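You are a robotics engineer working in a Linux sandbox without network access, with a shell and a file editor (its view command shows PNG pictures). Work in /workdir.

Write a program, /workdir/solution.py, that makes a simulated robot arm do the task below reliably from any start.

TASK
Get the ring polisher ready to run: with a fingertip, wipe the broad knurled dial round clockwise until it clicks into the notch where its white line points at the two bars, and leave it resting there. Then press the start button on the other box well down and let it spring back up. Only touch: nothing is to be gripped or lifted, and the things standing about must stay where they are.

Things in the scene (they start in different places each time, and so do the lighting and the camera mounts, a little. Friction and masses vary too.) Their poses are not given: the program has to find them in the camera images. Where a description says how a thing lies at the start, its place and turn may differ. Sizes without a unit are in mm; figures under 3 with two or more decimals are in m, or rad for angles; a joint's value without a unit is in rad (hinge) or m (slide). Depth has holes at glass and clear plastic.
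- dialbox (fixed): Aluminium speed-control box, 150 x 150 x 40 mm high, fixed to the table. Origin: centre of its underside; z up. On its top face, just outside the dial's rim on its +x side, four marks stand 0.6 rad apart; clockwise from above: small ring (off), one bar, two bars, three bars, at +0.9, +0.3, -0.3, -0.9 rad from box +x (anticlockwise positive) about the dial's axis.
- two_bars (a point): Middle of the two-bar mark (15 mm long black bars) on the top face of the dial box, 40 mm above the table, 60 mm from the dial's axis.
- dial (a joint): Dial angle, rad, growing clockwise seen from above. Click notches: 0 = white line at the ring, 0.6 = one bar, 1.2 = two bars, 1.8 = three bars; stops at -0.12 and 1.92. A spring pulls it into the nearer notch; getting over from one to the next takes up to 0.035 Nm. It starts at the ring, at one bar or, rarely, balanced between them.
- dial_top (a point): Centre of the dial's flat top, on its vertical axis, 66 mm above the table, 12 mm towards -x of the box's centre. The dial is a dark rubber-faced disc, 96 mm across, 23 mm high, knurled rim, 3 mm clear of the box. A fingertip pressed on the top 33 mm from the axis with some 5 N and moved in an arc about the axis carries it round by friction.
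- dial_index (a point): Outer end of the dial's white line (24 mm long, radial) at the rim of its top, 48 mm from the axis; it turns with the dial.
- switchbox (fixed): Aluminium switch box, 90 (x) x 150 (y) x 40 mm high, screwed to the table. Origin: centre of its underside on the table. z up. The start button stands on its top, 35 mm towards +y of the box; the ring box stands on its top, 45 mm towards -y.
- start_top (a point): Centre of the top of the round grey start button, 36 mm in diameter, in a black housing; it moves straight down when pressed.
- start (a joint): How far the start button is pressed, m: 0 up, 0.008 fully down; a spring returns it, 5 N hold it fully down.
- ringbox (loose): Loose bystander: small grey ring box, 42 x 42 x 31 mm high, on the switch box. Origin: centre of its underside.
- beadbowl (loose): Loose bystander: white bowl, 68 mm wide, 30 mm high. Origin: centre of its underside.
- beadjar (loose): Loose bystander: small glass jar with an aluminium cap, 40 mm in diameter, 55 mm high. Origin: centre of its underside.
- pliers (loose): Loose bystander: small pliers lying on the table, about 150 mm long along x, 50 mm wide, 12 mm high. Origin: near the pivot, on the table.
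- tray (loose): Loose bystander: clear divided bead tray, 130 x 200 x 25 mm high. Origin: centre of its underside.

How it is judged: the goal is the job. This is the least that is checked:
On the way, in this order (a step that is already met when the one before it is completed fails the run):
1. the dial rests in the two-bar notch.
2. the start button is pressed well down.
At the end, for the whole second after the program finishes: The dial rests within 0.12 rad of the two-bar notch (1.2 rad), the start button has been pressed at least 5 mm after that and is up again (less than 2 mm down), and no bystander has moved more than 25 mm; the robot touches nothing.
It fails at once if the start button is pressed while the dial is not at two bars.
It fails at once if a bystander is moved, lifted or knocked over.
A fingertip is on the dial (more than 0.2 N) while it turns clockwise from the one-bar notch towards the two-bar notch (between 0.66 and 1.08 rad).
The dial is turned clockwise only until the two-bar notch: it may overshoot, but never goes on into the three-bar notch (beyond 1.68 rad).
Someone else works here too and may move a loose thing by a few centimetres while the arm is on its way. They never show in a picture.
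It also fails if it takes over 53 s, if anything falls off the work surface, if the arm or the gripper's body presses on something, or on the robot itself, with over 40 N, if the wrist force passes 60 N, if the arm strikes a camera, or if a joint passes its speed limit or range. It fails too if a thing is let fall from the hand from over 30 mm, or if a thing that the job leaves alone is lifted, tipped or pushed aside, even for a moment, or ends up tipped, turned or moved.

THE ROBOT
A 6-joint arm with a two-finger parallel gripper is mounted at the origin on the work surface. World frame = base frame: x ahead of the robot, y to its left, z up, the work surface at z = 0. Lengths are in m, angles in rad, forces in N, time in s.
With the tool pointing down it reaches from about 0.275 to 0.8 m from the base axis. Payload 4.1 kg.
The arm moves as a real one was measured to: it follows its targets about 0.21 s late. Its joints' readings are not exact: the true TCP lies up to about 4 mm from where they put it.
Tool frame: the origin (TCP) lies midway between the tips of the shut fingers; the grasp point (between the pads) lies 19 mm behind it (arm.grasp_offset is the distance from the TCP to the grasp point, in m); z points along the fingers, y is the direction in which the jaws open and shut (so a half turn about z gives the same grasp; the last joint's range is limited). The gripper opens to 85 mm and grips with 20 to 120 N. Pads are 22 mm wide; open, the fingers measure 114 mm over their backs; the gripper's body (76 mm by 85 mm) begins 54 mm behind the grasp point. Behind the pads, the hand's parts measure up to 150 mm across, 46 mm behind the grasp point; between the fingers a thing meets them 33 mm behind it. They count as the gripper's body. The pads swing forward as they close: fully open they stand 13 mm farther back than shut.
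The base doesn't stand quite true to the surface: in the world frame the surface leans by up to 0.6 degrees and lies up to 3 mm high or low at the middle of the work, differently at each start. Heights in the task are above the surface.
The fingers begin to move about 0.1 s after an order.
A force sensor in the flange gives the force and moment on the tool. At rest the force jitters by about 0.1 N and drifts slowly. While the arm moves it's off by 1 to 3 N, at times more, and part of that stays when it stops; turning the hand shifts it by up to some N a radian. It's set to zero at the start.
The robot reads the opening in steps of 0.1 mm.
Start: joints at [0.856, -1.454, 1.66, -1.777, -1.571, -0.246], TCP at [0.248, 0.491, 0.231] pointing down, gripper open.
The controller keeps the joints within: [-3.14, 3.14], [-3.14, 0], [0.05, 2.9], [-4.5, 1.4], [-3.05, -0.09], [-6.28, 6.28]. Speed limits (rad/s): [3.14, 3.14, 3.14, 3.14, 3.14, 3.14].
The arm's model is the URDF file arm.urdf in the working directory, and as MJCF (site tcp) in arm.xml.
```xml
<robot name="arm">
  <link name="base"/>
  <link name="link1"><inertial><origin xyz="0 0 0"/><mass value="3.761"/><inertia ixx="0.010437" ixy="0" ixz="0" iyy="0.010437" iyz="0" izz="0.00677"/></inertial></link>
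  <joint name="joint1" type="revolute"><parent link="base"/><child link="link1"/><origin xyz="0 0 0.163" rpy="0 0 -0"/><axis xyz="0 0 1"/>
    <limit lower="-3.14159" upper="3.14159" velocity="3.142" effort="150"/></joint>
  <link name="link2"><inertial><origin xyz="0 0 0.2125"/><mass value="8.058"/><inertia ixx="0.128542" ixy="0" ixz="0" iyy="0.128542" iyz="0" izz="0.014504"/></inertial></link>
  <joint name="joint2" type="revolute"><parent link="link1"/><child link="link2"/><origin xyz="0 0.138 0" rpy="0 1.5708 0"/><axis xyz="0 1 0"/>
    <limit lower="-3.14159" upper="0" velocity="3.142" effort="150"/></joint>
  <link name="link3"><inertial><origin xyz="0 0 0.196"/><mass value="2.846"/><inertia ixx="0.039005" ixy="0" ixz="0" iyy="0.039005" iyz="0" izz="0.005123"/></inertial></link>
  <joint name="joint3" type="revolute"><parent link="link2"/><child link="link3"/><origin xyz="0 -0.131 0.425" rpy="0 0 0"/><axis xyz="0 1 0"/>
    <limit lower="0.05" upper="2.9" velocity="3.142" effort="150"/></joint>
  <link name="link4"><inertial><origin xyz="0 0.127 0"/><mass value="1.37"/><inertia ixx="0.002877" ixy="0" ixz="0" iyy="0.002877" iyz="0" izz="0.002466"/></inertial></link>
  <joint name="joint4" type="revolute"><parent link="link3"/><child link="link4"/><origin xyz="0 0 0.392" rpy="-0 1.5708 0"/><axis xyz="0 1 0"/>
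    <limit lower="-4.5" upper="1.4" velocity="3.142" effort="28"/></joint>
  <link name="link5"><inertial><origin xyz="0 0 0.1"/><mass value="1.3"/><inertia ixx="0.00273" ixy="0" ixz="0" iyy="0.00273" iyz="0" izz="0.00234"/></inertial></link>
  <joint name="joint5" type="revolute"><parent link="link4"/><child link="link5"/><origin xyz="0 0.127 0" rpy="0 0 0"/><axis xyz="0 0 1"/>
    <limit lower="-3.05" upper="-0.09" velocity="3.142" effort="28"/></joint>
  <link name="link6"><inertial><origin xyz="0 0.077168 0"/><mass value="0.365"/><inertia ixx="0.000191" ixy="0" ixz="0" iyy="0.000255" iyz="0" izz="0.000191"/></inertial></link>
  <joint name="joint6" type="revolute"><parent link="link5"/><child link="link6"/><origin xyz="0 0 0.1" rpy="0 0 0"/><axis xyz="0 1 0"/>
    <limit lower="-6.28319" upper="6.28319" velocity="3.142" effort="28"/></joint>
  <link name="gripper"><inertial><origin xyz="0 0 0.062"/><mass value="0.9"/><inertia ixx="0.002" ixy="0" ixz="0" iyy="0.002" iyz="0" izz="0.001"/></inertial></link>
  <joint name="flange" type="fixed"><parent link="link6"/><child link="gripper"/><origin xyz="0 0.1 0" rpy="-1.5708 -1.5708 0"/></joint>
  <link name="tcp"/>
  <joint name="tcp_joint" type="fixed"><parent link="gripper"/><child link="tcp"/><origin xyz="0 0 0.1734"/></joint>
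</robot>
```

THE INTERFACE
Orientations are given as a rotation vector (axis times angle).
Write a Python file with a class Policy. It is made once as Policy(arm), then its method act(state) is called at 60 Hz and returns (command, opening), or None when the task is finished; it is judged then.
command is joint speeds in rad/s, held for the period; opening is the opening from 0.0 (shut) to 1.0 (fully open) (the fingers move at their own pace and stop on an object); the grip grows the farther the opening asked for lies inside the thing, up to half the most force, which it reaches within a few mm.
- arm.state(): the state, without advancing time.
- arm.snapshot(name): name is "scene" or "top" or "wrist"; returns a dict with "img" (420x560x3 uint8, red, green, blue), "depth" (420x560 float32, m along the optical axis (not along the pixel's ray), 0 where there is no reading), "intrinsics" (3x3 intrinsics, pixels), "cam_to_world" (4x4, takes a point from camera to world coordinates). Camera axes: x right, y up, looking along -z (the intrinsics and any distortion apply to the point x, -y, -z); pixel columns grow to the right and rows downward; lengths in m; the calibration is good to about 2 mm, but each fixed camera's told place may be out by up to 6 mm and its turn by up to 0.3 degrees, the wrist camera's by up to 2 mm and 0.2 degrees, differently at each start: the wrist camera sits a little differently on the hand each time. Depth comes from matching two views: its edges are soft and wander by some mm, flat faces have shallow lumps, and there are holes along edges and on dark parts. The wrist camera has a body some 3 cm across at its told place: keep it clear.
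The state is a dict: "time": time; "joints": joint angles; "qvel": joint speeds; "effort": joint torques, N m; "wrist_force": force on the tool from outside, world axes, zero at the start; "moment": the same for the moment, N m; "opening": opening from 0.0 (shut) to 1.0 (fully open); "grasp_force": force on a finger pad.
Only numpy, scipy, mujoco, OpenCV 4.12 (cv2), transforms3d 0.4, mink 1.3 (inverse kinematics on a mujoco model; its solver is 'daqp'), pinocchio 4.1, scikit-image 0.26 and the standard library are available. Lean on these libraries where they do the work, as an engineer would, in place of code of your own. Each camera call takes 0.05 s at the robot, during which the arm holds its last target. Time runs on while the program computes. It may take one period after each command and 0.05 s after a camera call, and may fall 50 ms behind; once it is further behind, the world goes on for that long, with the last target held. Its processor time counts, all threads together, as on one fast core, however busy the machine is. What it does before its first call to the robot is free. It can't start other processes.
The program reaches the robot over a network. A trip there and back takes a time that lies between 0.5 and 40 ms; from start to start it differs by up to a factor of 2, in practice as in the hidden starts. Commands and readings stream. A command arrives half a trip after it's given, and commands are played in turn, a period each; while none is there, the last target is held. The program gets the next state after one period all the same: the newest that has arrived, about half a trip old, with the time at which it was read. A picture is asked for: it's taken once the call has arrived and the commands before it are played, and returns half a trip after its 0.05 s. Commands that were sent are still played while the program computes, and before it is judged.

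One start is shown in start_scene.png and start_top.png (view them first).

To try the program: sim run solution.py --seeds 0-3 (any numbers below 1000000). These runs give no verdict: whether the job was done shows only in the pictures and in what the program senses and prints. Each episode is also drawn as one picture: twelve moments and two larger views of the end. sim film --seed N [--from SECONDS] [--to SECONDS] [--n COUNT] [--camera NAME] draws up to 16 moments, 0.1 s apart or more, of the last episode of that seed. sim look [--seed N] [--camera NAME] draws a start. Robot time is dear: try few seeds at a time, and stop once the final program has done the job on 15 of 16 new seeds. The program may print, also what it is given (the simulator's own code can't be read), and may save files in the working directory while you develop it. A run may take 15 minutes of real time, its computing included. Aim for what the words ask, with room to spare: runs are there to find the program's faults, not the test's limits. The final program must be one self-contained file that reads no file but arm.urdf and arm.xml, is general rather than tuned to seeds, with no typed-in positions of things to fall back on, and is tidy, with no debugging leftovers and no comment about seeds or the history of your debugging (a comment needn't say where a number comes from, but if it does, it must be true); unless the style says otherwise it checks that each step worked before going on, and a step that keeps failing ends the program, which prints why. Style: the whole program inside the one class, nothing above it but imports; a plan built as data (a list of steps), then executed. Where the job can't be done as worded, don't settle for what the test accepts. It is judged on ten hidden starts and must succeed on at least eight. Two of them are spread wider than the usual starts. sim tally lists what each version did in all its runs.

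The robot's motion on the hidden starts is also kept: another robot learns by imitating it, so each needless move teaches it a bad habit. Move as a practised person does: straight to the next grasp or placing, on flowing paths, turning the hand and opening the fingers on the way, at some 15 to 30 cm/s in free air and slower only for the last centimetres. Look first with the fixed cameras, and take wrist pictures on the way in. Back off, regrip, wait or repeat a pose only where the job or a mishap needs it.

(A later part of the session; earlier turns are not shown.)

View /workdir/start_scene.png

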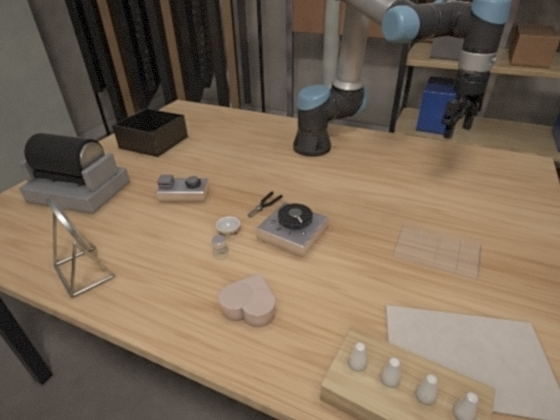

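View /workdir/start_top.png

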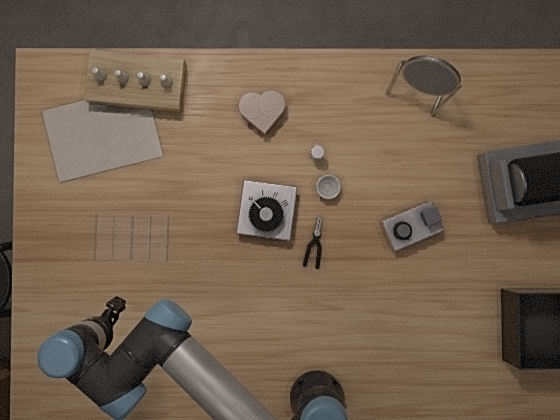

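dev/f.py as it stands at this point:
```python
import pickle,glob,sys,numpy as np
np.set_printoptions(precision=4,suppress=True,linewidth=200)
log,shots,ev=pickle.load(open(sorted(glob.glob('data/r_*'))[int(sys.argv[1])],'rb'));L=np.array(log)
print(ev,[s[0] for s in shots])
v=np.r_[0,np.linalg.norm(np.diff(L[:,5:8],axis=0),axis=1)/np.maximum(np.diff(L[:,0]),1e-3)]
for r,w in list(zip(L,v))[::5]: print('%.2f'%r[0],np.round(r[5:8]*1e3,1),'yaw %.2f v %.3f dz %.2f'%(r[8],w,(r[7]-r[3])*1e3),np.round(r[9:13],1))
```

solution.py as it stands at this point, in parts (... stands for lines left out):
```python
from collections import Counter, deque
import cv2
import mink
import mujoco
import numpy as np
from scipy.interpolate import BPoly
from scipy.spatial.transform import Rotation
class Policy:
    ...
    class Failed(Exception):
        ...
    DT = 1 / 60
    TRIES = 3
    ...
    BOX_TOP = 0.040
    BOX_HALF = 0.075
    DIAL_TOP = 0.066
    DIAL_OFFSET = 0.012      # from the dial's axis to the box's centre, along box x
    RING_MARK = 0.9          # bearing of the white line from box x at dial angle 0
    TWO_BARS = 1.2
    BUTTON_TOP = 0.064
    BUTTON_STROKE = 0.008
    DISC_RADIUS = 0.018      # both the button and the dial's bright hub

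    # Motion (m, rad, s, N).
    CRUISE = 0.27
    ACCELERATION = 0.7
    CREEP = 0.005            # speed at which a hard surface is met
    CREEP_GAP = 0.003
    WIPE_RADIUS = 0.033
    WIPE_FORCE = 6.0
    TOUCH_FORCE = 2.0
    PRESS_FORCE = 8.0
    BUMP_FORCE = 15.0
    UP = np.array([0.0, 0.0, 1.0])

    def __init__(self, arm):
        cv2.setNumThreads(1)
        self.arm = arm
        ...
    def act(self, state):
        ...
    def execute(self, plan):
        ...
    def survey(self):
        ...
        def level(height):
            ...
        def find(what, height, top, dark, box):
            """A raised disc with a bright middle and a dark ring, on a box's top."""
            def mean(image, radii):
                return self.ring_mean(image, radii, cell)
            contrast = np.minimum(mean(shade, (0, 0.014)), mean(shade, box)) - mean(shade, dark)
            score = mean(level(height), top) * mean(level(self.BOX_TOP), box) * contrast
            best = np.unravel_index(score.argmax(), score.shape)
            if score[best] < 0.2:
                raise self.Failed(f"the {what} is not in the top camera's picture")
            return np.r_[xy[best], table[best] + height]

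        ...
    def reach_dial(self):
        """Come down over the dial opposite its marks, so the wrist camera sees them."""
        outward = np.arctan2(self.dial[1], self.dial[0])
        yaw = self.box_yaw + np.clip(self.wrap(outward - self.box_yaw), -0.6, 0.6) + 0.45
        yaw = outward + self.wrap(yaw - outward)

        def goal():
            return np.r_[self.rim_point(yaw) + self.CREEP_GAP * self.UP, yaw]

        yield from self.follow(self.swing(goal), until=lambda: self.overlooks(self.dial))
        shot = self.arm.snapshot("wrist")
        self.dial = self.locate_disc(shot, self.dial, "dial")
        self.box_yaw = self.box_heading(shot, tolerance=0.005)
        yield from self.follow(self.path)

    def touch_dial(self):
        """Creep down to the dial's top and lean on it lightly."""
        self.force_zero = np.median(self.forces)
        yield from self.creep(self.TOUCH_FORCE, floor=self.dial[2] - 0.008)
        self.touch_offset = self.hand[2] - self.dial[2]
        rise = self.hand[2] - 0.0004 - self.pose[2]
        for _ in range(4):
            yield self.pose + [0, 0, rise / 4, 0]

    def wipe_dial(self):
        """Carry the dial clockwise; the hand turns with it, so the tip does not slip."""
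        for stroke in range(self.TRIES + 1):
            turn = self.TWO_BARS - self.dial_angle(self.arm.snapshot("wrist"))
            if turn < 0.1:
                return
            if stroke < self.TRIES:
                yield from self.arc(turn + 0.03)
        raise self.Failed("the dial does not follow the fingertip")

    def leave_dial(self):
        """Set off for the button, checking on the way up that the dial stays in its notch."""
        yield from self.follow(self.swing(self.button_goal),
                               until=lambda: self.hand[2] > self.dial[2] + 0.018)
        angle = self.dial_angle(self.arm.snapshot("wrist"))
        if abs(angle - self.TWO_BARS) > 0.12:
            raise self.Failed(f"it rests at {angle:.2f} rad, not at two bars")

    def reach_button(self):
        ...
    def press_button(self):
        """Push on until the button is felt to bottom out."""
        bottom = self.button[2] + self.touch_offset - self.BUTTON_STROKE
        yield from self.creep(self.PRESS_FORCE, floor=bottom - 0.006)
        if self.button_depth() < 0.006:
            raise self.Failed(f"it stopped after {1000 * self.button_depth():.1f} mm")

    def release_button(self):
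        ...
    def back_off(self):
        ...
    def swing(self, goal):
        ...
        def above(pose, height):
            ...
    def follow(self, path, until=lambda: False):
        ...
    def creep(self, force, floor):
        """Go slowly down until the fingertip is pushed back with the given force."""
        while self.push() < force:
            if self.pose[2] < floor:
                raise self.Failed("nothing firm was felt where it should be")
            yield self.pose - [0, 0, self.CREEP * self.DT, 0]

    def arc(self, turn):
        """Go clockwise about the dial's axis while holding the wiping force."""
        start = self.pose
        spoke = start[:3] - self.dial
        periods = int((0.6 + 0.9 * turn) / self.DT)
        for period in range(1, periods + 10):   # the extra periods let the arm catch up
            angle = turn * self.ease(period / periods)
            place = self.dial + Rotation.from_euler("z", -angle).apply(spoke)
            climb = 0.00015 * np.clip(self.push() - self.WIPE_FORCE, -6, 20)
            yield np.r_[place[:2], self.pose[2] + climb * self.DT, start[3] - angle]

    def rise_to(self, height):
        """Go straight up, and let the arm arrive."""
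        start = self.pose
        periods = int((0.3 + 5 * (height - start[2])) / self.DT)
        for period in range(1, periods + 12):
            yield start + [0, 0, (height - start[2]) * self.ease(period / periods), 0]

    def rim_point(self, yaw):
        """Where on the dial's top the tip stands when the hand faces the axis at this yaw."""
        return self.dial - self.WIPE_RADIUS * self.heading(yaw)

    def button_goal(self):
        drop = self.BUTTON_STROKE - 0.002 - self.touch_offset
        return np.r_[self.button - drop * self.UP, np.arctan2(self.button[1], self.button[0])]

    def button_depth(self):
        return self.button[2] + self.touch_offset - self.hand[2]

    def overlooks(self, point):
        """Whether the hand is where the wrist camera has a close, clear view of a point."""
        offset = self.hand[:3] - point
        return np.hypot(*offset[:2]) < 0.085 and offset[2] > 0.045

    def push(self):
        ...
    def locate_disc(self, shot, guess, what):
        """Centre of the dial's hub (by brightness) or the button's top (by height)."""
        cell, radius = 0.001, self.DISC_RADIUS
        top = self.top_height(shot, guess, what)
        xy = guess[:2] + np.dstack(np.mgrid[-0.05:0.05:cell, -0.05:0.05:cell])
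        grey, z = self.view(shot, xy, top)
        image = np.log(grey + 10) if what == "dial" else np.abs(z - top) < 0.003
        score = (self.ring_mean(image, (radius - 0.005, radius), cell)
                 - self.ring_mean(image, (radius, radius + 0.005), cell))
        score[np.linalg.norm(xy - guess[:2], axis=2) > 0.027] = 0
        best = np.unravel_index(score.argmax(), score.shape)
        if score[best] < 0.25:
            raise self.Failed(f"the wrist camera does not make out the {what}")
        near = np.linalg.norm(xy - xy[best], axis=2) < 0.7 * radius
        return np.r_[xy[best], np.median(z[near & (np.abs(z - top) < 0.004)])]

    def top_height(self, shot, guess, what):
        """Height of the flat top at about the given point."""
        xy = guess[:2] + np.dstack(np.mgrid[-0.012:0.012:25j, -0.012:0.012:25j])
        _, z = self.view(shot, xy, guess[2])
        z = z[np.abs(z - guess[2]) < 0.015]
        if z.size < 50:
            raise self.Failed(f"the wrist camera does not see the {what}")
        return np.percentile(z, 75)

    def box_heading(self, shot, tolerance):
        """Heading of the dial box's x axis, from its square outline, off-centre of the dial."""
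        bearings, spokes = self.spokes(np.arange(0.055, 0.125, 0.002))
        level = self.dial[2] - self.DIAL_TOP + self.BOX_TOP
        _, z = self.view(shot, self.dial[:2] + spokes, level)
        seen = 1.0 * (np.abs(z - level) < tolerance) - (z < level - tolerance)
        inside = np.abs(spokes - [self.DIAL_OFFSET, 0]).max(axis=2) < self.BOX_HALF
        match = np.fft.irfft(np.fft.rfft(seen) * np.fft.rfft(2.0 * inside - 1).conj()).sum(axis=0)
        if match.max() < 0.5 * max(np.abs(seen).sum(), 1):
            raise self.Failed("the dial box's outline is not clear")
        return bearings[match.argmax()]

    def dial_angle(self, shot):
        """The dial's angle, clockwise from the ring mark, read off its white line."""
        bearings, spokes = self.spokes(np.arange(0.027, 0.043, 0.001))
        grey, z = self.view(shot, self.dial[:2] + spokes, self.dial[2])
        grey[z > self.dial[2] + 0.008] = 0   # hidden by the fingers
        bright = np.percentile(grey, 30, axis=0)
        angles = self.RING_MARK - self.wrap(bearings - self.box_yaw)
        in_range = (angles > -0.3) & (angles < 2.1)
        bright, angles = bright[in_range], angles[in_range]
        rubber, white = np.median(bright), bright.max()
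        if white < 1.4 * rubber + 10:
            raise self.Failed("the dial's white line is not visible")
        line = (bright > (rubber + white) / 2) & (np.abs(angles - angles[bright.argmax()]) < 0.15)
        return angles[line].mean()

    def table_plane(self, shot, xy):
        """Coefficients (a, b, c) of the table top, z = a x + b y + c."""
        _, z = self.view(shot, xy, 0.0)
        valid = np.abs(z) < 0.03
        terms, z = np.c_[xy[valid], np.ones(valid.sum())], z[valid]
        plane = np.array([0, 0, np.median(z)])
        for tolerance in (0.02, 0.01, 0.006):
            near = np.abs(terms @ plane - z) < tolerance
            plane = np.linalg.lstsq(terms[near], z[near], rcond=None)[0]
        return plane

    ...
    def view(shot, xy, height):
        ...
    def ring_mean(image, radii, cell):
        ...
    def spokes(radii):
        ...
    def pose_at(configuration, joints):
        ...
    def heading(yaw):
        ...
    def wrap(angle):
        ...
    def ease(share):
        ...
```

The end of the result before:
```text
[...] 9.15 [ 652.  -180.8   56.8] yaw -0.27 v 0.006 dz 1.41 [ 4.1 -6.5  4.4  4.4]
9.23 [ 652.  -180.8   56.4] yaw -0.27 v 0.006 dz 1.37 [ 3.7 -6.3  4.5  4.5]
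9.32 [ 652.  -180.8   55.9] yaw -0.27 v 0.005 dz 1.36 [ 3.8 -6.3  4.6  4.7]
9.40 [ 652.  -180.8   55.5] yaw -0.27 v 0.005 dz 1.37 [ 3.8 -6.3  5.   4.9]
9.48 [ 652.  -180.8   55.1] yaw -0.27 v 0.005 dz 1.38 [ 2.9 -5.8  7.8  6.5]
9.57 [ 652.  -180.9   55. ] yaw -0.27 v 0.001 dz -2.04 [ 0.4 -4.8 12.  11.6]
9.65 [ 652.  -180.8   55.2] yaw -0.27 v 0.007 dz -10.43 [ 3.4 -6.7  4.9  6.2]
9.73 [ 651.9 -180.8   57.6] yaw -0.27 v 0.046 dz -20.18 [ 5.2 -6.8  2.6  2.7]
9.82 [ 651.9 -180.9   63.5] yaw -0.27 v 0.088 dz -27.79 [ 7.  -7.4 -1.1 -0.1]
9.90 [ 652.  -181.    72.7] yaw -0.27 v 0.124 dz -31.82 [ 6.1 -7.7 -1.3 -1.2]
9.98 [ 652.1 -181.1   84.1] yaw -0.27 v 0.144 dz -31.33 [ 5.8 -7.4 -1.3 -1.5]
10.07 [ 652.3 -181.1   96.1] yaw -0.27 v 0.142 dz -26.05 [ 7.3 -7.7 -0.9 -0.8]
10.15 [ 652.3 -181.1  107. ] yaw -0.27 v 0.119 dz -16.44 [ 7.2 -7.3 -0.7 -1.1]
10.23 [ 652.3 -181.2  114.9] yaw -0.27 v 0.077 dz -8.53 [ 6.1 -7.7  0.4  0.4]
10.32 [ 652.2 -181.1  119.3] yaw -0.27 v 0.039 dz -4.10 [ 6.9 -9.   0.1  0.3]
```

```bash
cd /workdir; python - <<'E'
s=open('solution.py').read()
a=s.index('    def arc(self, turn):'); b=s.index('    def rise_to')
s=s[:a]+'''    def arc(self, turn):
        """Go clockwise about the dial's axis while holding the wiping force.

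        The tip sticks to the rubber, so an error in the axis would wedge it sideways.
        The radius therefore gives way: its measured drift is carried forward to the
        commanded angle. The force is set by how far the target lies below the tip.
        """
        def polar(pose):
            spoke = pose[:2] - self.dial[:2]
            return np.hypot(*spoke), np.arctan2(spoke[1], spoke[0])

        radius, bearing = polar(self.hand)
        yaw, lean = self.pose[3], self.LEAN
        periods = int((0.6 + 1.1 * turn) / self.DT)
        for period in range(1, periods + 10):   # the extra periods let the arm catch up
            angle = turn * self.ease(period / periods)
            radius_now, bearing_now = polar(self.hand)
            reached = max(self.wrap(bearing - bearing_now), 0.0)
            drift = (radius_now - radius) * (angle + 0.15) / (reached + 0.15)
            place = self.dial + (radius + np.clip(drift, -0.004, 0.004)) * self.heading(bearing - angle)
            lean += 0.0001 * (self.WIPE_FORCE - self.push()) * self.DT
            lean = np.clip(lean, 0.5 * self.LEAN, 3 * self.LEAN)
            yield np.r_[place[:2], self.hand[2] - lean, yaw - angle]

'''+s[b:]
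s=s.replace("    WIPE_FORCE = 6.0\n","    WIPE_FORCE = 6.0\n    LEAN = 0.0003            # a target this far below the tip gives about the wiping force\n")
s=s.replace("self.hand[2] - 0.0004 - self.pose[2]","self.hand[2] - self.LEAN - self.pose[2]")
open('solution.py','w').write(s)
E
cat solution.py dev/tail.py > dev/logged.py; sim run dev/logged.py --seeds 0,2,3; for i in -1 -2 -3; do python dev/f.py $i | awk 'NR==1 || ($1>4.0 && $1<7.6)'; done
```

```text
seed 0: ran (11.93 s, 0.17 s of it while the program computed)
  peaks (forces smoothed over 0.04 s; joint_speed as a share of its limit): {'wrist_N': 13.08, 'joint_speed': 0.31}
  printed:
    yaw -0.615; dial [0.561 0.134 0.067] corr [-9.   0.  -3.4]; yaw -0.641; t4.26 angle 0.010; t6.40 angle 1.227; t6.87 angle 1.240; button [ 0.652 -0.18   0.064] corr [-5.  -2.  -2.8]; Done: the dial is at two bars and the start button was pressed.
    wipe F min/med/max [ 3.2  7.1 10. ]; off -0.7 depth 7.8 [0.0, 0.0, 3.2, 4.3, 6.4, 6.9, 9.2, 9.8, 10.6]
seed 2: ran (11.26 s, 0.12 s of it while the program computed)
  peaks (forces smoothed over 0.04 s; joint_speed as a share of its limit): {'wrist_N': 15.82, 'joint_speed': 0.25}
  printed:
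    yaw -0.471; dial [0.543 0.134 0.064] corr [-9.  -3.  -3.5]; yaw -0.484; t4.12 angle 0.553; t5.65 angle 1.253; t6.12 angle 1.221; button [ 0.506 -0.244  0.059] corr [-7.  -3.  -3.2]; Done: the dial is at two bars and the start button was pressed.
    wipe F min/med/max [ 5.3  8.  10.4]; off -0.3 depth 7.9 [0.0, 0.0, 3.2, 4.1, 5.7, 6.1, 8.5, 9.1, 9.9]
seed 3: ran (12.27 s, 0.13 s of it while the program computed)
  peaks (forces smoothed over 0.04 s; joint_speed as a share of its limit): {'wrist_N': 14.44, 'joint_speed': 0.24}
  printed:
    yaw 0.340; dial [ 0.555 -0.217  0.062] corr [ -3.    3.  -12.2]; yaw 0.314; t5.33 angle 0.586; t6.83 angle 1.267; t7.30 angle 1.234; button [0.588 0.1   0.061] corr [  0.    2.  -11.3]; Done: the dial is at two bars and the start button was pressed.
    wipe F min/med/max [4.8 6.2 8.4]; off -0.9 depth 7.9 [0.0, 0.0, 4.3, 5.3, 6.8, 7.3, 9.5, 10.1, 10.9]
seed 0 drawn, picture: /workdir/pics/film_11_0.png
seed 2 drawn, picture: /workdir/pics/film_11_2.png
seed 3 drawn, picture: /workdir/pics/film_11_3.png
3 run
[(0.0, 'find the boxes'), (0.0, 'reach the dial'), (3.1667, 'touch the dial'), (4.1167, 'wipe to two bars'), (5.65, 'leave the dial'), (6.125, 'reach the button'), (8.4917, 'press the button'), (9.0917, 'release the button')] [0.0, 2.0333, 4.1167, 5.65, 6.125, 7.3417, 9.9083]
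4.05 [515.4 115.9  63.5] yaw 0.58 v 0.003 dz 0.88 [-2.4 -2.2  5.6  4.1]
4.18 [515.5 115.8  63.4] yaw 0.58 v 0.001 dz 0.29 [-5.3 -2.7 10.6 10.4]
4.27 [515.5 115.8  63.4] yaw 0.58 v 0.000 dz 0.26 [-4.4 -2.6  8.7  8.5]
4.35 [515.5 115.9  63.4] yaw 0.58 v 0.003 dz 0.24 [-4.4 -2.4  7.7  7.7]
4.43 [515.3 116.2  63.4] yaw 0.56 v 0.005 dz 0.23 [-4.5 -2.4  7.4  7.4]
4.52 [514.9 116.7  63.5] yaw 0.54 v 0.009 dz 0.22 [-5.6 -2.7  8.   7.9]
4.60 [514.4 117.5  63.5] yaw 0.51 v 0.014 dz 0.21 [-5.5 -3.5  7.8  7.6]
4.68 [513.7 118.6  63.5] yaw 0.47 v 0.017 dz 0.19 [-7.  -4.5  8.8  8.5]
4.77 [512.9 119.9  63.5] yaw 0.43 v 0.021 dz 0.17 [-7.  -4.   8.4  8.2]
4.85 [512.1 121.5  63.5] yaw 0.37 v 0.023 dz 0.15 [-8.2 -4.   8.3  8.5]
4.93 [511.3 123.3  63.5] yaw 0.32 v 0.024 dz 0.15 [-9.9 -4.6  9.   8.7]
5.02 [510.6 125.3  63.5] yaw 0.25 v 0.025 dz 0.15 [-10.6  -3.8   8.6   7.9]
5.10 [510.  127.3  63.5] yaw 0.19 v 0.026 dz 0.15 [-9.1 -4.1  8.2  8. ]
5.18 [509.5 129.3  63.5] yaw 0.13 v 0.024 dz 0.15 [-9.8 -3.3  8.1  8.2]
5.27 [509.1 131.2  63.5] yaw 0.08 v 0.022 dz 0.15 [-8.9 -2.4  8.7  8.6]
5.35 [508.9 133.   63.6] yaw 0.03 v 0.019 dz 0.15 [-9.  -2.1  7.8  7.5]
5.43 [508.8 134.4  63.6] yaw -0.02 v 0.016 dz 0.15 [-8.2 -1.7  7.5  7.4]
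5.52 [508.8 135.6  63.6] yaw -0.05 v 0.012 dz 0.15 [-8.2 -2.4  7.1  6.7]
5.60 [508.7 136.3  63.6] yaw -0.07 v 0.007 dz 0.15 [-6.6 -1.6  5.9  6.1]
5.74 [508.7 136.9  63.6] yaw -0.09 v 0.002 dz -1.01 [-5.4 -2.3  5.3  5.2]
5.83 [508.7 137.1  63.7] yaw -0.09 v 0.003 dz -6.73 [-1.9 -1.8  0.2  0.8]
5.91 [508.7 137.1  65.1] yaw -0.10 v 0.029 dz -15.42 [-1.8 -1.8 -0.2 -0.4]
5.99 [508.6 136.4  69.4] yaw -0.10 v 0.069 dz -22.56 [-2.1 -0.7 -1.  -1.2]
6.08 [508.6 133.2  76.8] yaw -0.10 v 0.116 dz -25.69 [-3.  -0.3  0.6  0.4]
6.21 [508.4 118.3  91.8] yaw -0.11 v 0.180 dz -19.24 [-2.4 -1.1 -0.  -0. ]
6.29 [508.  106.7  99.5] yaw -0.12 v 0.172 dz -18.10 [-1.8 -0.5 -0.1 -0.3]
6.38 [507.6  92.  106.5] yaw -0.13 v 0.210 dz -16.42 [-2.3  0.7 -0.5 -0.6]
6.46 [507.3  74.1 113. ] yaw -0.14 v 0.240 dz -14.20 [-1.7  0.1  0.7  0.4]
6.54 [506.9  54.1 118.8] yaw -0.16 v 0.254 dz -11.87 [-0.1 -1.4 -0.  -0.6]
6.62 [506.5  33.  123.6] yaw -0.19 v 0.262 dz -9.62 [-2.9 -2.6 -0.1 -1.1]
6.71 [506.2  11.4 127.6] yaw -0.21 v 0.267 dz -7.46 [-0.3 -0.3 -1.4 -1.7]
6.79 [505.9 -10.6 130.8] yaw -0.24 v 0.267 dz -5.35 [-0.9  0.3 -0.2 -0.5]
6.88 [505.7 -32.9 133.2] yaw -0.27 v 0.268 dz -3.20 [-1.6 -1.6  2.7  1.7]
6.96 [505.5 -55.2 134.8] yaw -0.29 v 0.270 dz -0.92 [-1.8 -0.6  0.5  0.7]
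7.04 [505.5 -77.6 135.4] yaw -0.32 v 0.268 dz 1.54 [-2.4  0.4 -0.1 -0.3]
7.12 [ 505.7 -100.   135.4] yaw -0.35 v 0.269 dz 4.58 [-0.6 -0.8  0.6  0.9]
7.21 [ 506.  -122.3  134.2] yaw -0.37 v 0.270 dz 8.29 [-1.7 -0.5  0.8  0.3]
7.29 [ 506.5 -144.6  131.8] yaw -0.39 v 0.268 dz 13.28 [-3.2 -1.9  1.6  1.9]
7.42 [ 507.8 -179.1  124.5] yaw -0.42 v 0.248 dz 16.90 [-3.3 -4.1 -0.6 -0.6]
7.51 [ 508.3 -196.   118.9] yaw -0.43 v 0.205 dz 23.48 [-1.2 -1.3 -0.3  0. ]
7.59 [ 508.3 -211.   111.2] yaw -0.44 v 0.199 dz 26.67 [-1.9 -1.9  1.9  1.5]
[(0.0, 'find the boxes'), (0.0, 'reach the dial'), (3.2417, 'touch the dial'), (4.2583, 'wipe to two bars'), (6.4, 'leave the dial'), (6.8667, 'reach the button'), (9.15, 'press the button'), (9.7667, 'release the button')] [0.0, 2.1417, 4.2583, 6.4, 6.8667, 8.0167, 10.5833]
4.03 [531.1 120.1  67.6] yaw 0.43 v 0.005 dz 1.12 [ 4.6 -2.5  0.2  0. ]
4.11 [531.1 120.1  67.1] yaw 0.43 v 0.006 dz 1.11 [ 4.9 -2.5  0.3  0.1]
4.19 [531.1 120.1  66.8] yaw 0.43 v 0.003 dz 0.88 [ 2.4 -3.4  5.2  3.8]
4.33 [531.2 120.   66.7] yaw 0.43 v 0.000 dz 0.29 [-0.2 -4.   9.7  9.9]
4.42 [531.2 120.   66.7] yaw 0.43 v 0.000 dz 0.26 [ 0.6 -3.6  8.2  8.2]
4.50 [531.1 120.1  66.7] yaw 0.43 v 0.002 dz 0.25 [ 1.1 -3.7  7.5  7.3]
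4.58 [531.  120.4  66.8] yaw 0.42 v 0.004 dz 0.24 [ 1.2 -3.7  6.9  6.8]
4.67 [530.8 120.9  66.8] yaw 0.40 v 0.008 dz 0.24 [ 0.8 -4.8  6.2  6.3]
4.75 [530.4 121.7  66.8] yaw 0.38 v 0.012 dz 0.23 [ 0.5 -5.3  7.5  7.3]
4.83 [530.  122.9  66.8] yaw 0.34 v 0.017 dz 0.23 [ 0.7 -5.2  6.6  6.5]
4.92 [529.5 124.3  66.8] yaw 0.29 v 0.020 dz 0.22 [ 0.8 -5.3  7.7  7.5]
5.00 [529.  126.   66.8] yaw 0.24 v 0.022 dz 0.20 [ 0.2 -6.3  8.   7.9]
5.08 [528.5 128.   66.8] yaw 0.18 v 0.026 dz 0.19 [-0.7 -6.2  7.4  7.1]
5.17 [528.1 130.2  66.8] yaw 0.11 v 0.028 dz 0.18 [-1.8 -7.8  7.5  7.3]
5.25 [527.9 132.6  66.8] yaw 0.04 v 0.030 dz 0.16 [-1.  -7.9  8.9  8.6]
5.33 [527.8 135.1  66.8] yaw -0.03 v 0.031 dz 0.15 [-0.5 -6.3  7.7  7.3]
5.42 [527.9 137.7  66.9] yaw -0.11 v 0.030 dz 0.15 [-0.7 -6.1  6.6  6.5]
5.50 [528.3 140.2  66.9] yaw -0.19 v 0.031 dz 0.15 [-1.2 -8.1  7.6  7.6]
5.58 [528.8 142.7  66.9] yaw -0.26 v 0.031 dz 0.15 [-0.4 -8.1  8.   8. ]
5.67 [529.5 145.1  66.9] yaw -0.34 v 0.030 dz 0.15 [ 1.7 -8.5  7.9  7.7]
5.75 [530.3 147.5  66.9] yaw -0.41 v 0.029 dz 0.15 [ 1.8 -9.5  6.6  7.1]
5.83 [531.3 149.6  66.9] yaw -0.48 v 0.028 dz 0.15 [ 3.  -9.6  4.9  5.2]
5.92 [532.4 151.6  67. ] yaw -0.55 v 0.026 dz 0.16 [ 4.1 -9.8  5.1  5.2]
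6.00 [533.4 153.3  67. ] yaw -0.61 v 0.023 dz 0.17 [ 5.2 -9.   4.6  4.6]
6.08 [534.5 154.7  67. ] yaw -0.66 v 0.019 dz 0.19 [ 4.4 -9.6  3.1  3.5]
6.17 [535.3 155.8  67. ] yaw -0.70 v 0.016 dz 0.21 [  3.8 -11.2   4.1   3.9]
6.25 [536.1 156.7  67. ] yaw -0.74 v 0.012 dz 0.23 [  3.8 -11.7   3.6   3.5]
6.33 [536.6 157.2  67. ] yaw -0.76 v 0.008 dz 0.25 [  4.2 -12.2   3.9   3.8]
6.47 [537.  157.7  67. ] yaw -0.78 v 0.003 dz -0.32 [  4.1 -12.3   4.1   3.6]
6.55 [537.1 157.7  67. ] yaw -0.78 v 0.002 dz -5.14 [  4.9 -12.8   1.8   2.5]
6.63 [537.  157.7  67.9] yaw -0.78 v 0.022 dz -13.69 [  5.6 -12.6  -0.5  -0.6]
6.72 [537.1 157.3  71.6] yaw -0.78 v 0.060 dz -21.82 [  6.2 -12.9  -0.4  -0.5]
6.80 [537.8 155.1  78.5] yaw -0.78 v 0.107 dz -26.11 [  5.3 -12.2  -0.9  -1.1]
6.93 [542.  142.6  93.7] yaw -0.77 v 0.171 dz -20.30 [  5.9 -12.2   1.1   0.9]
7.02 [545.4 131.9 102.1] yaw -0.76 v 0.165 dz -19.04 [  5.6 -11.9   0.4   0.3]
7.10 [549.5 118.8 109.4] yaw -0.74 v 0.202 dz -17.42 [  6.3 -10.9   1.    0.5]
7.18 [554.8 102.4 116.2] yaw -0.72 v 0.235 dz -15.09 [  5.2 -10.6   1.    1.5]
7.27 [560.8  83.8 122.3] yaw -0.68 v 0.252 dz -12.55 [  5.1 -10.4  -0.3  -0.9]
7.35 [567.2  63.9 127.4] yaw -0.65 v 0.261 dz -10.04 [  7.7 -11.3   1.4   0.5]
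7.43 [574.   43.5 131.6] yaw -0.61 v 0.266 dz -7.59 [ 6.  -9.7  0.2  0.3]
7.52 [580.9  22.6 134.9] yaw -0.56 v 0.267 dz -5.20 [  6.8 -10.7  -0.1   0.1]
[(0.0, 'find the boxes'), (0.0, 'reach the dial'), (4.2667, 'touch the dial'), (5.3333, 'wipe to two bars'), (6.8333, 'leave the dial'), (7.3, 'reach the button'), (9.4583, 'press the button'), (10.0917, 'release the button')] [0.0, 3.2, 5.3333, 6.8333, 7.3, 8.3083, 10.925]
4.07 [ 522.5 -223.1   70. ] yaw 0.19 v 0.026 dz 4.11 [ 0.7 -1.9 -0.1  0.1]
4.15 [ 522.6 -223.2   68.2] yaw 0.19 v 0.019 dz 3.02 [ 0.8 -1.7 -0.4 -0.3]
4.23 [ 522.6 -223.2   66.9] yaw 0.19 v 0.014 dz 2.22 [ 0.6 -1.5  0.1 -0. ]
4.32 [ 522.6 -223.2   66. ] yaw 0.19 v 0.010 dz 1.63 [ 0.7 -1.8 -0.1  0.1]
4.40 [ 522.6 -223.2   65.3] yaw 0.19 v 0.007 dz 1.35 [ 0.4 -1.6  0.3  0.2]
4.48 [ 522.6 -223.2   64.7] yaw 0.19 v 0.006 dz 1.22 [ 0.2 -1.4  0.3  0.2]
4.57 [ 522.6 -223.2   64.3] yaw 0.19 v 0.005 dz 1.16 [ 0.2 -1.3  0.4  0.3]
4.65 [ 522.6 -223.2   63.8] yaw 0.19 v 0.005 dz 1.13 [ 0.3 -1.4  0.3  0.1]
4.73 [ 522.6 -223.2   63.4] yaw 0.19 v 0.005 dz 1.12 [ 0.1 -1.4  0.1  0.1]
4.82 [ 522.6 -223.2   63. ] yaw 0.19 v 0.005 dz 1.11 [ 0.  -1.2  0.1 -0.1]
4.90 [ 522.6 -223.2   62.5] yaw 0.19 v 0.005 dz 1.10 [-0.2 -1.4  0.1  0.2]
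4.98 [ 522.6 -223.2   62.1] yaw 0.19 v 0.005 dz 1.11 [-0.  -1.2 -0.3 -0.1]
5.07 [ 522.6 -223.2   61.7] yaw 0.19 v 0.005 dz 1.11 [ 0.8 -1.8  0.1 -0.1]
5.15 [ 522.6 -223.2   61.3] yaw 0.19 v 0.005 dz 1.10 [ 0.5 -1.5 -0.3 -0.2]
5.23 [ 522.6 -223.2   60.9] yaw 0.19 v 0.005 dz 1.11 [ 0.4 -1.6 -0.  -0.2]
5.32 [ 522.7 -223.4   60.7] yaw 0.19 v 0.003 dz 0.25 [-3.  -1.2  8.   7.1]
5.45 [ 522.7 -223.5   60.7] yaw 0.19 v 0.000 dz 0.28 [-2.7 -0.7  7.   7.1]
5.53 [ 522.7 -223.5   60.8] yaw 0.19 v 0.000 dz 0.28 [-2.3 -0.6  6.   6.2]
5.62 [ 522.7 -223.2   60.8] yaw 0.18 v 0.003 dz 0.28 [-1.7 -1.1  5.   5.3]
5.70 [ 522.6 -222.8   60.8] yaw 0.17 v 0.007 dz 0.29 [-2.3 -0.9  5.4  5.4]
5.78 [ 522.4 -222.    60.8] yaw 0.14 v 0.012 dz 0.29 [-2.2 -2.4  5.   5.3]
5.87 [ 522.3 -220.9   60.8] yaw 0.10 v 0.015 dz 0.30 [-2.9 -1.7  5.   4.9]
5.95 [ 522.1 -219.4   60.8] yaw 0.06 v 0.018 dz 0.31 [-3.2 -2.7  5.5  5.6]
6.03 [ 522.  -217.8   60.8] yaw 0.01 v 0.021 dz 0.31 [-4.8 -2.9  6.1  5.6]
6.12 [ 522.  -216.    60.8] yaw -0.05 v 0.023 dz 0.31 [-4.8 -3.5  6.7  6.5]
6.20 [ 522.1 -214.    60.8] yaw -0.11 v 0.024 dz 0.30 [-6.1 -3.4  7.3  7.3]
6.28 [ 522.4 -212.    60.8] yaw -0.17 v 0.024 dz 0.29 [-5.8 -1.5  7.3  7.2]
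6.37 [ 522.7 -210.1   60.8] yaw -0.22 v 0.024 dz 0.28 [-5.4 -0.7  6.6  6.5]
6.45 [ 523.2 -208.2   60.8] yaw -0.28 v 0.022 dz 0.28 [-4.5 -1.7  6.8  6.5]
6.53 [ 523.7 -206.6   60.8] yaw -0.33 v 0.019 dz 0.28 [-5.2 -1.3  6.7  6.5]
6.62 [ 524.2 -205.3   60.8] yaw -0.37 v 0.016 dz 0.27 [-3.9 -1.2  6.8  7.2]
6.70 [ 524.7 -204.3   60.8] yaw -0.41 v 0.011 dz 0.27 [-4.5 -1.4  6.1  6.1]
6.78 [ 524.9 -203.6   60.8] yaw -0.43 v 0.007 dz 0.27 [-3.7 -2.2  5.7  5.8]
6.92 [ 525.2 -203.1   60.8] yaw -0.45 v 0.002 dz -0.89 [-3.7 -2.3  5.4  5.3]
7.00 [ 525.2 -203.    60.9] yaw -0.45 v 0.004 dz -6.63 [-0.6 -3.4  0.2  1.3]
7.08 [ 525.2 -202.8   62.2] yaw -0.45 v 0.028 dz -15.91 [ 0.3 -2.9 -1.  -0.7]
7.17 [ 525.3 -202.4   66.6] yaw -0.45 v 0.070 dz -25.58 [-0.3 -3.1 -1.8 -2. ]
7.25 [ 525.6 -200.8   74.6] yaw -0.45 v 0.118 dz -31.76 [ 0.4 -3.2 -1.4 -1.4]
7.39 [ 527.6 -189.2   93.9] yaw -0.43 v 0.175 dz -23.84 [-0.3 -2.6 -0.6 -0.1]
7.47 [ 529.  -179.9  103.4] yaw -0.41 v 0.163 dz -22.86 [ 1.  -2.7 -0.1 -0.1]
7.56 [ 531.  -167.   112.1] yaw -0.38 v 0.206 dz -20.73 [ 1.  -4.2 -0.8 -0.7]
```

```bash
cd /workdir; python - <<'E'
s=open('solution.py').read()
def rep(a,b):
    global s
    assert s.count(a)==1,a
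    s=s.replace(a,b)
rep('''        self.dial = self.locate_disc(shot, self.dial, "dial")
''','''        correction = self.locate_disc(shot, self.dial, "dial") - self.dial
        self.dial = self.dial + correction
        self.button = self.button + correction   # the top camera's error is much the same there
''')
rep("z[np.abs(z - guess[2]) < 0.015]","z[np.abs(z - guess[2]) < 0.03]")
rep('''        offset = self.hand[:3] - point
        return np.hypot(*offset[:2]) < 0.085 and offset[2] > 0.045
''','''        return np.linalg.norm(self.hand[:2] - point[:2]) < 0.085
''')
rep('''        yaw = self.box_yaw + np.clip(self.wrap(outward - self.box_yaw), -0.6, 0.6) + 0.45
        yaw = outward + self.wrap(yaw - outward)
''','''        facing = self.box_yaw + np.clip(self.wrap(outward - self.box_yaw), -0.6, 0.6)
        yaw = outward + self.wrap(facing - outward) + 0.45   # about half a wipe ahead
''')
rep('''            place = self.dial + (radius + np.clip(drift, -0.004, 0.004)) * self.heading(bearing - angle)
''','''            drift = np.clip(drift, -0.004, 0.004)
            place = self.dial + (radius + drift) * self.heading(bearing - angle)
''')
rep("valid = np.abs(z) < 0.03","valid = np.abs(z) < 0.05")
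open('solution.py','w').write(s)
E
cat solution.py dev/tail.py > dev/logged.py
cat dev/logged.py > dev/faults.py; cat >> dev/faults.py <<'E'
_Q=Policy
class Policy(_Q):
    done=None
    def once(s,k):
        s.done=s.done or set()
        if k in s.done: return False
        s.done.add(k); return True
    def locate_disc(s,sh,g,w):
        if s.once(w): raise s.Failed('injected '+w)
        return super().locate_disc(sh,g,w)
    def arc(s,t):
        return super().arc(t*.55 if s.once('arc') else t)
    def dial_angle(s,sh):
        a=super().dial_angle(sh)
        if s.hand[2]>s.dial[2]+.01 and s.once('leave'): return .6
        return a
E
sim run dev/faults.py --seeds 4; sim run dev/logged.py --seeds 5-8
```

```text
seed 4: ran (17.79 s, 0.16 s of it while the program computed)
  peaks (forces smoothed over 0.04 s; joint_speed as a share of its limit): {'wrist_N': 17.22, 'joint_speed': 0.47}
  printed:
    yaw -0.772; Could not reach the dial: injected dial.
    dial [0.565 0.166 0.067] corr [ 4.  -1.  -6.9]; yaw -0.720; t5.38 angle 0.586; t6.57 angle 0.959; t7.65 angle 1.240; t8.12 angle 1.247; Could not leave the dial: it rests at 0.60 rad, not at two bars.
    dial [0.565 0.164 0.066] corr [ 0.  -2.  -0.2]; yaw -0.733; t11.33 angle 1.175; t11.78 angle 1.181; Could not reach the button: injected button.
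    button [ 0.475 -0.056  0.065] corr [0. 2. 0.]; Done: the dial is at two bars and the start button was pressed.
    wipe F min/med/max [4.8 6.2 9.3]; wipe F min/med/max [8.8 8.8 8.8]; off 0.5 depth 8.4 [0.0, 0.0, 2.9, 4.6, 5.4, 7.7, 8.9, 10.6, 11.3, 11.3, 11.8, 13.3, 14.9, 15.6, 16.4]
seed 4 drawn, picture: /workdir/pics/film_12_4.png
1 run
seed 5: ran (12.61 s, 0.78 s of it while the program computed)
  peaks (forces smoothed over 0.04 s; joint_speed as a share of its limit): {'wrist_N': 15.42, 'joint_speed': 0.24}
  printed:
    yaw -0.432; dial [ 0.477 -0.195  0.06 ] corr [ 0.  -2.  -1.3]; yaw -0.419; t5.17 angle 0.612; t6.64 angle 1.293; t7.11 angle 1.267; button [0.515 0.209 0.061] corr [ 2.  -1.  -0.7]; Done: the dial is at two bars and the start button was pressed.
    wipe F min/med/max [ 4.6  6.8 10.1]; off 0.5 depth 7.9 [0.0, 0.0, 4.4, 5.2, 6.6, 7.1, 9.5, 10.1, 10.9]
seed 6: ran (11.67 s, 0.68 s of it while the program computed)
  peaks (forces smoothed over 0.04 s; joint_speed as a share of its limit): {'wrist_N': 14.21, 'joint_speed': 0.24}
  printed:
    yaw -0.013; dial [0.464 0.24  0.069] corr [2.  4.  4.6]; yaw -0.026; t4.36 angle 0.592; t5.86 angle 1.247; t6.35 angle 1.227; button [ 0.679 -0.049  0.065] corr [-1.  -1.  -1.8]; Done: the dial is at two bars and the start button was pressed.
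    wipe F min/med/max [ 5.2  7.4 10.1]; off -1.9 depth 7.8 [0.0, 0.0, 3.1, 4.4, 5.9, 6.3, 8.7, 9.3, 10.1]
seed 7: ran (12.23 s, 0.46 s of it while the program computed)
  peaks (forces smoothed over 0.04 s; joint_speed as a share of its limit): {'wrist_N': 14.16, 'joint_speed': 0.28}
  printed:
    yaw -0.484; dial [ 0.535 -0.089  0.064] corr [-2.  -1.  -4.6]; yaw -0.484; t5.06 angle 0.298; t6.88 angle 1.286; t7.34 angle 1.234; button [0.537 0.258 0.064] corr [ 2.   2.  -0.3]; Done: the dial is at two bars and the start button was pressed.
    wipe F min/med/max [ 4.4  6.9 10.2]; off -0.2 depth 7.5 [0.0, 0.0, 4.1, 5.1, 6.9, 7.3, 9.5, 10.1, 10.9]
seed 8: ran (12.05 s, 0.51 s of it while the program computed)
  peaks (forces smoothed over 0.04 s; joint_speed as a share of its limit): {'wrist_N': 15.67, 'joint_speed': 0.32}
  printed:
    yaw 0.131; dial [0.491 0.182 0.065] corr [-4.   3.  -0.6]; yaw 0.170; t4.39 angle -0.016; t6.56 angle 1.253; t7.03 angle 1.227; button [ 0.581 -0.106  0.063] corr [3.  0.  0.1]; Done: the dial is at two bars and the start button was pressed.
    wipe F min/med/max [ 4.1  7.4 10.7]; off -0.8 depth 8.1 [0.0, 0.0, 3.4, 4.4, 6.6, 7.0, 9.2, 9.9, 10.7]
seed 5 drawn, picture: /workdir/pics/film_16_5.png
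seed 6 drawn, picture: /workdir/pics/film_16_6.png
seed 7 drawn, picture: /workdir/pics/film_16_7.png
seed 8 drawn, picture: /workdir/pics/film_16_8.png
4 run
```

```bash
cd /workdir; python - <<'E'
import pickle,glob,numpy as np,cv2
ims=[]
for f in sorted(glob.glob('data/r_*'))[-4:]:
    log,shots,ev=pickle.load(open(f,'rb'));t=np.array(log)[:,0];d=np.diff(t)
    print([(round(t[i],2),round(d[i],3)) for i in np.where(d>.03)[0]])
    ims.append(np.hstack([cv2.resize(shots[i][2]['img'][...,::-1],None,fx=.7,fy=.7) for i in (1,2,4,5,6)]))
cv2.imwrite('dev/m.png',np.vstack(ims))
E
```

View /workdir/dev/m.png

```text
[(np.float64(0.0), np.float64(0.542)), (np.float64(1.89), np.float64(0.067)), (np.float64(4.36), np.float64(0.067)), (np.float64(5.86), np.float64(0.075)), (np.float64(6.35), np.float64(0.067)), (np.float64(7.53), np.float64(0.067))]
[(np.float64(0.0), np.float64(0.542)), (np.float64(3.34), np.float64(0.067)), (np.float64(5.18), np.float64(0.067)), (np.float64(6.64), np.float64(0.067)), (np.float64(7.11), np.float64(0.075)), (np.float64(8.4), np.float64(0.067))]
[(np.float64(0.0), np.float64(0.525)), (np.float64(3.04), np.float64(0.067)), (np.float64(5.06), np.float64(0.067)), (np.float64(6.88), np.float64(0.067)), (np.float64(7.34), np.float64(0.075)), (np.float64(8.38), np.float64(0.067))]
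[(np.float64(0.0), np.float64(0.575)), (np.float64(2.17), np.float64(0.067)), (np.float64(4.39), np.float64(0.067)), (np.float64(6.56), np.float64(0.075)), (np.float64(7.03), np.float64(0.067)), (np.float64(8.07), np.float64(0.067))]
```

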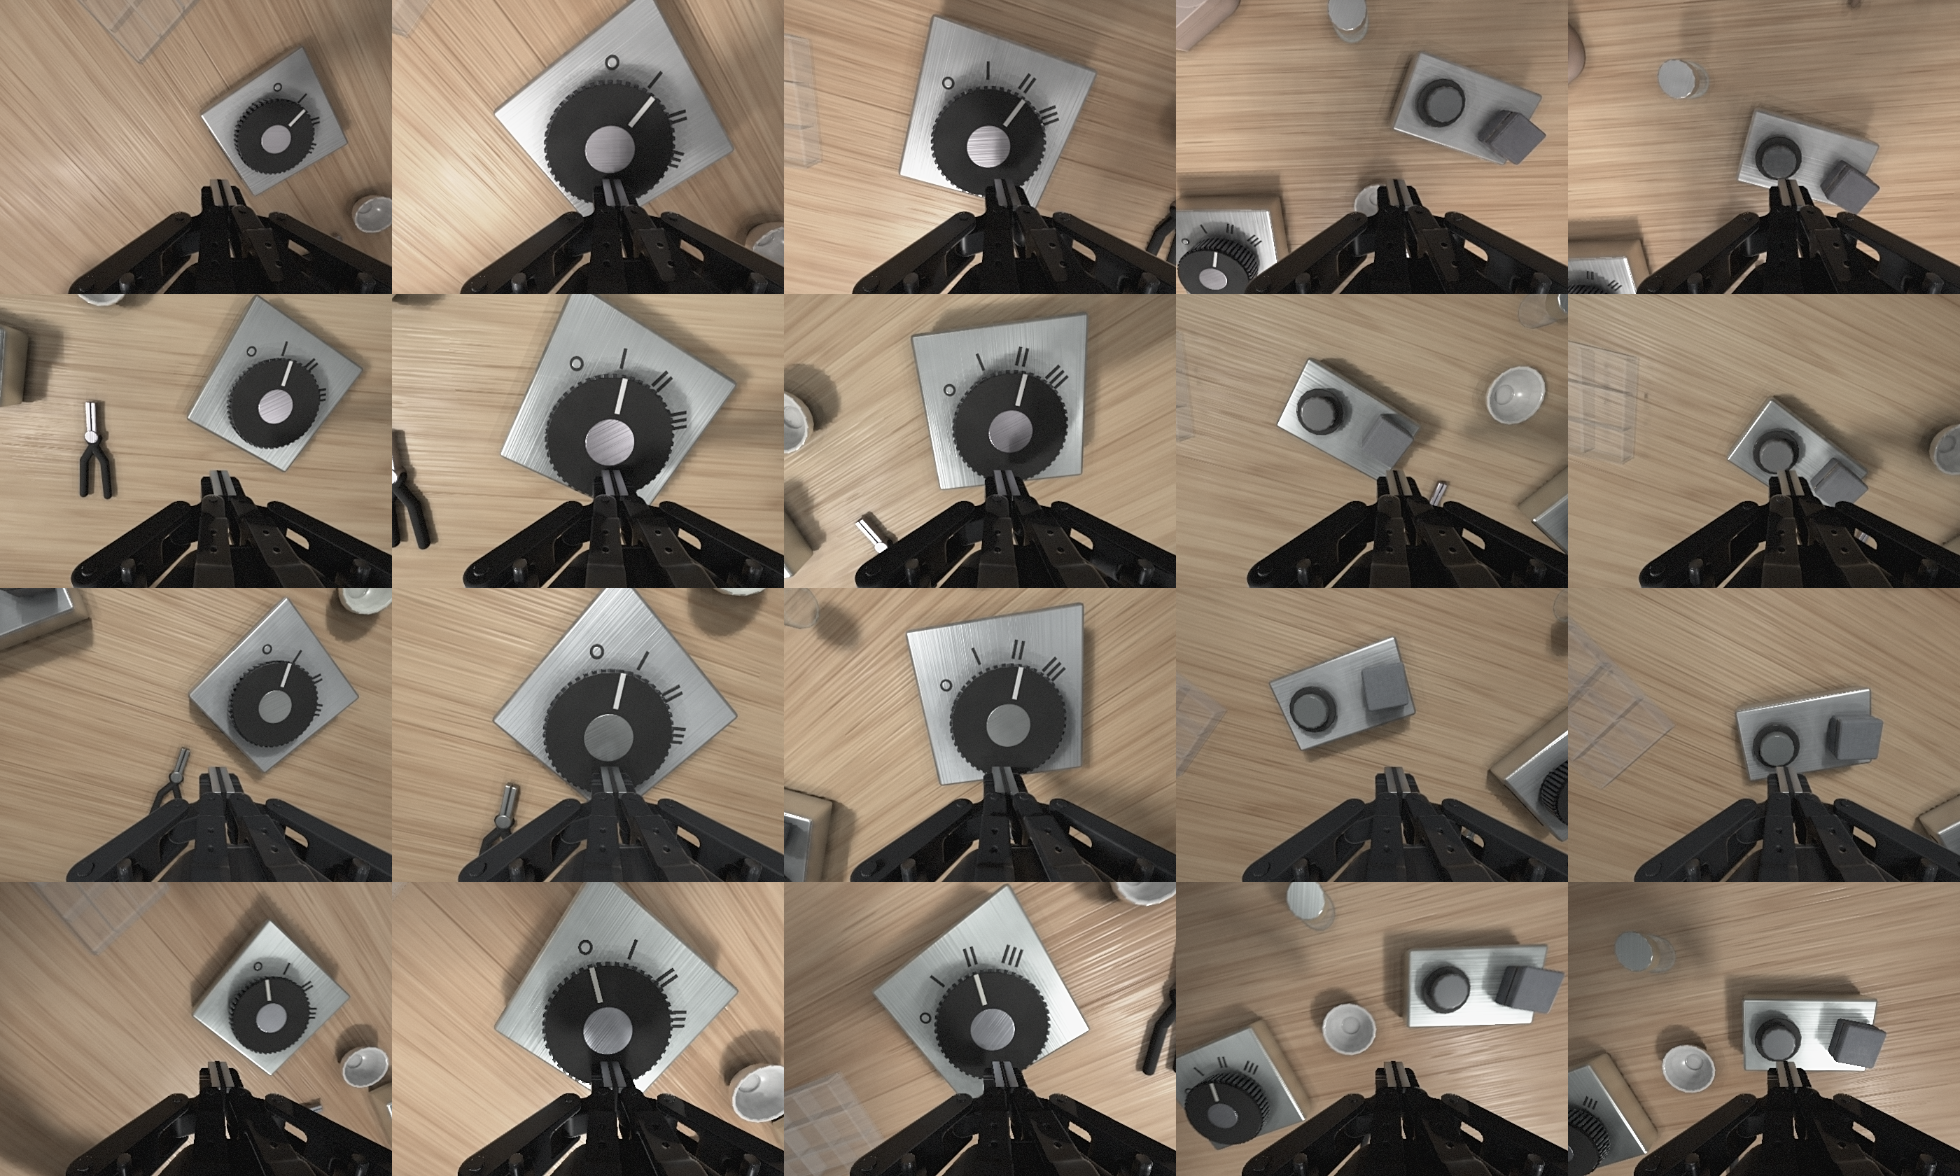

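```bash
cd /workdir; python - <<'E'
s=open('solution.py').read()
def rep(a,b):
    global s
    assert s.count(a)==1,a
    s=s.replace(a,b)
rep("self.arc(turn + 0.03)","self.arc(turn)")
rep("if turn < 0.1:","if turn < 0.08:")
rep('''not at two bars")
''','''not at two bars")
        print(f"The dial rests at {angle:.2f} rad.")
''')
rep('''        if self.button_depth() < 0.006:
            raise self.Failed(f"it stopped after {1000 * self.button_depth():.1f} mm")
''','''        depth = self.button_depth()
        if depth < 0.006:
            raise self.Failed(f"it stopped after {1000 * depth:.1f} mm")
        print(f"The button went down {1000 * depth:.1f} mm.")
''')
rep("Done: the dial is at two bars and the start button was pressed.","Done: the button is up again.")
open('solution.py','w').write(s)
t=s.replace("            if score[best] < 0.2:","            print(what,'top %.2f'%score[best],end=' ')\n            if score[best] < 0.2:").replace("        if score[best] < 0.25:","        print(what,'%.2f'%score[best],end=' ')\n        if score[best] < 0.25:").replace("        if match.max() <","        print('outline %.2f'%(match.max()/np.abs(seen).sum()),end=' ')\n        if match.max() <").replace("        if white <","        print('line %d/%d'%(white,rubber),end=' ')\n        if white <")
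ns={};exec(t,ns)
import pickle,glob
class A:
    def snapshot(s,n): return s.s
for f in sorted(glob.glob('data/r_*')):
    log,sh,ev=pickle.load(open(f,'rb'))
    if len(sh)!=7: continue
    a=A();p=ns['Policy'](a);a.s=sh[0][2];p.survey();d=p.locate_disc(sh[1][2],p.dial,'dial');p.button+=d-p.dial;p.dial=d;p.box_yaw=p.box_heading(sh[1][2],.005)
    [p.dial_angle(sh[i][2]) for i in(2,3,4)];b=p.locate_disc(sh[5][2],p.button,'button');print('up %.1f'%((p.top_height(sh[6][2],b,'')-b[2])*1e3))
E
```

```text
dial top 0.91 button top 0.87 outline 0.90 dial 1.00 outline 0.93 line 216/51 line 144/35 line 126/35 button 0.80 up 0.9
dial top 0.90 button top 1.00 outline 0.88 dial 0.71 outline 0.93 line 229/52 line 234/54 line 232/52 button 0.79 up 0.3
dial top 1.03 button top 0.90 outline 0.90 dial 0.64 outline 0.93 line 220/65 line 209/60 line 198/59 button 0.73 up 0.8
dial top 0.93 button top 1.07 outline 0.87 dial 0.80 outline 0.93 line 215/51 line 223/53 line 212/51 button 0.74 up 0.6
dial top 0.91 button top 0.87 outline 0.90 dial 1.00 outline 0.93 line 216/51 line 143/36 line 129/33 button 0.81 up 0.8
dial top 0.90 button top 1.00 outline 0.88 dial 0.71 outline 0.93 line 230/52 line 238/55 line 231/53 button 0.80 up 0.4
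dial top 0.72 button top 0.65 outline 0.94 dial 0.98 outline 0.92 line 186/35 line 150/33 line 143/31 button 0.79 up 0.8
dial top 1.06 button top 0.94 outline 0.90 dial 1.11 outline 0.92 line 228/51 line 173/51 line 192/50 button 0.76 up 0.8
dial top 0.91 button top 0.75 outline 0.90 dial 0.83 outline 0.94 line 214/49 line 210/50 line 204/48 button 0.79 up 1.1
dial top 1.04 button top 1.13 outline 0.88 dial 0.96 outline 0.93 line 145/34 line 201/44 line 198/46 button 0.78 up 0.6
```

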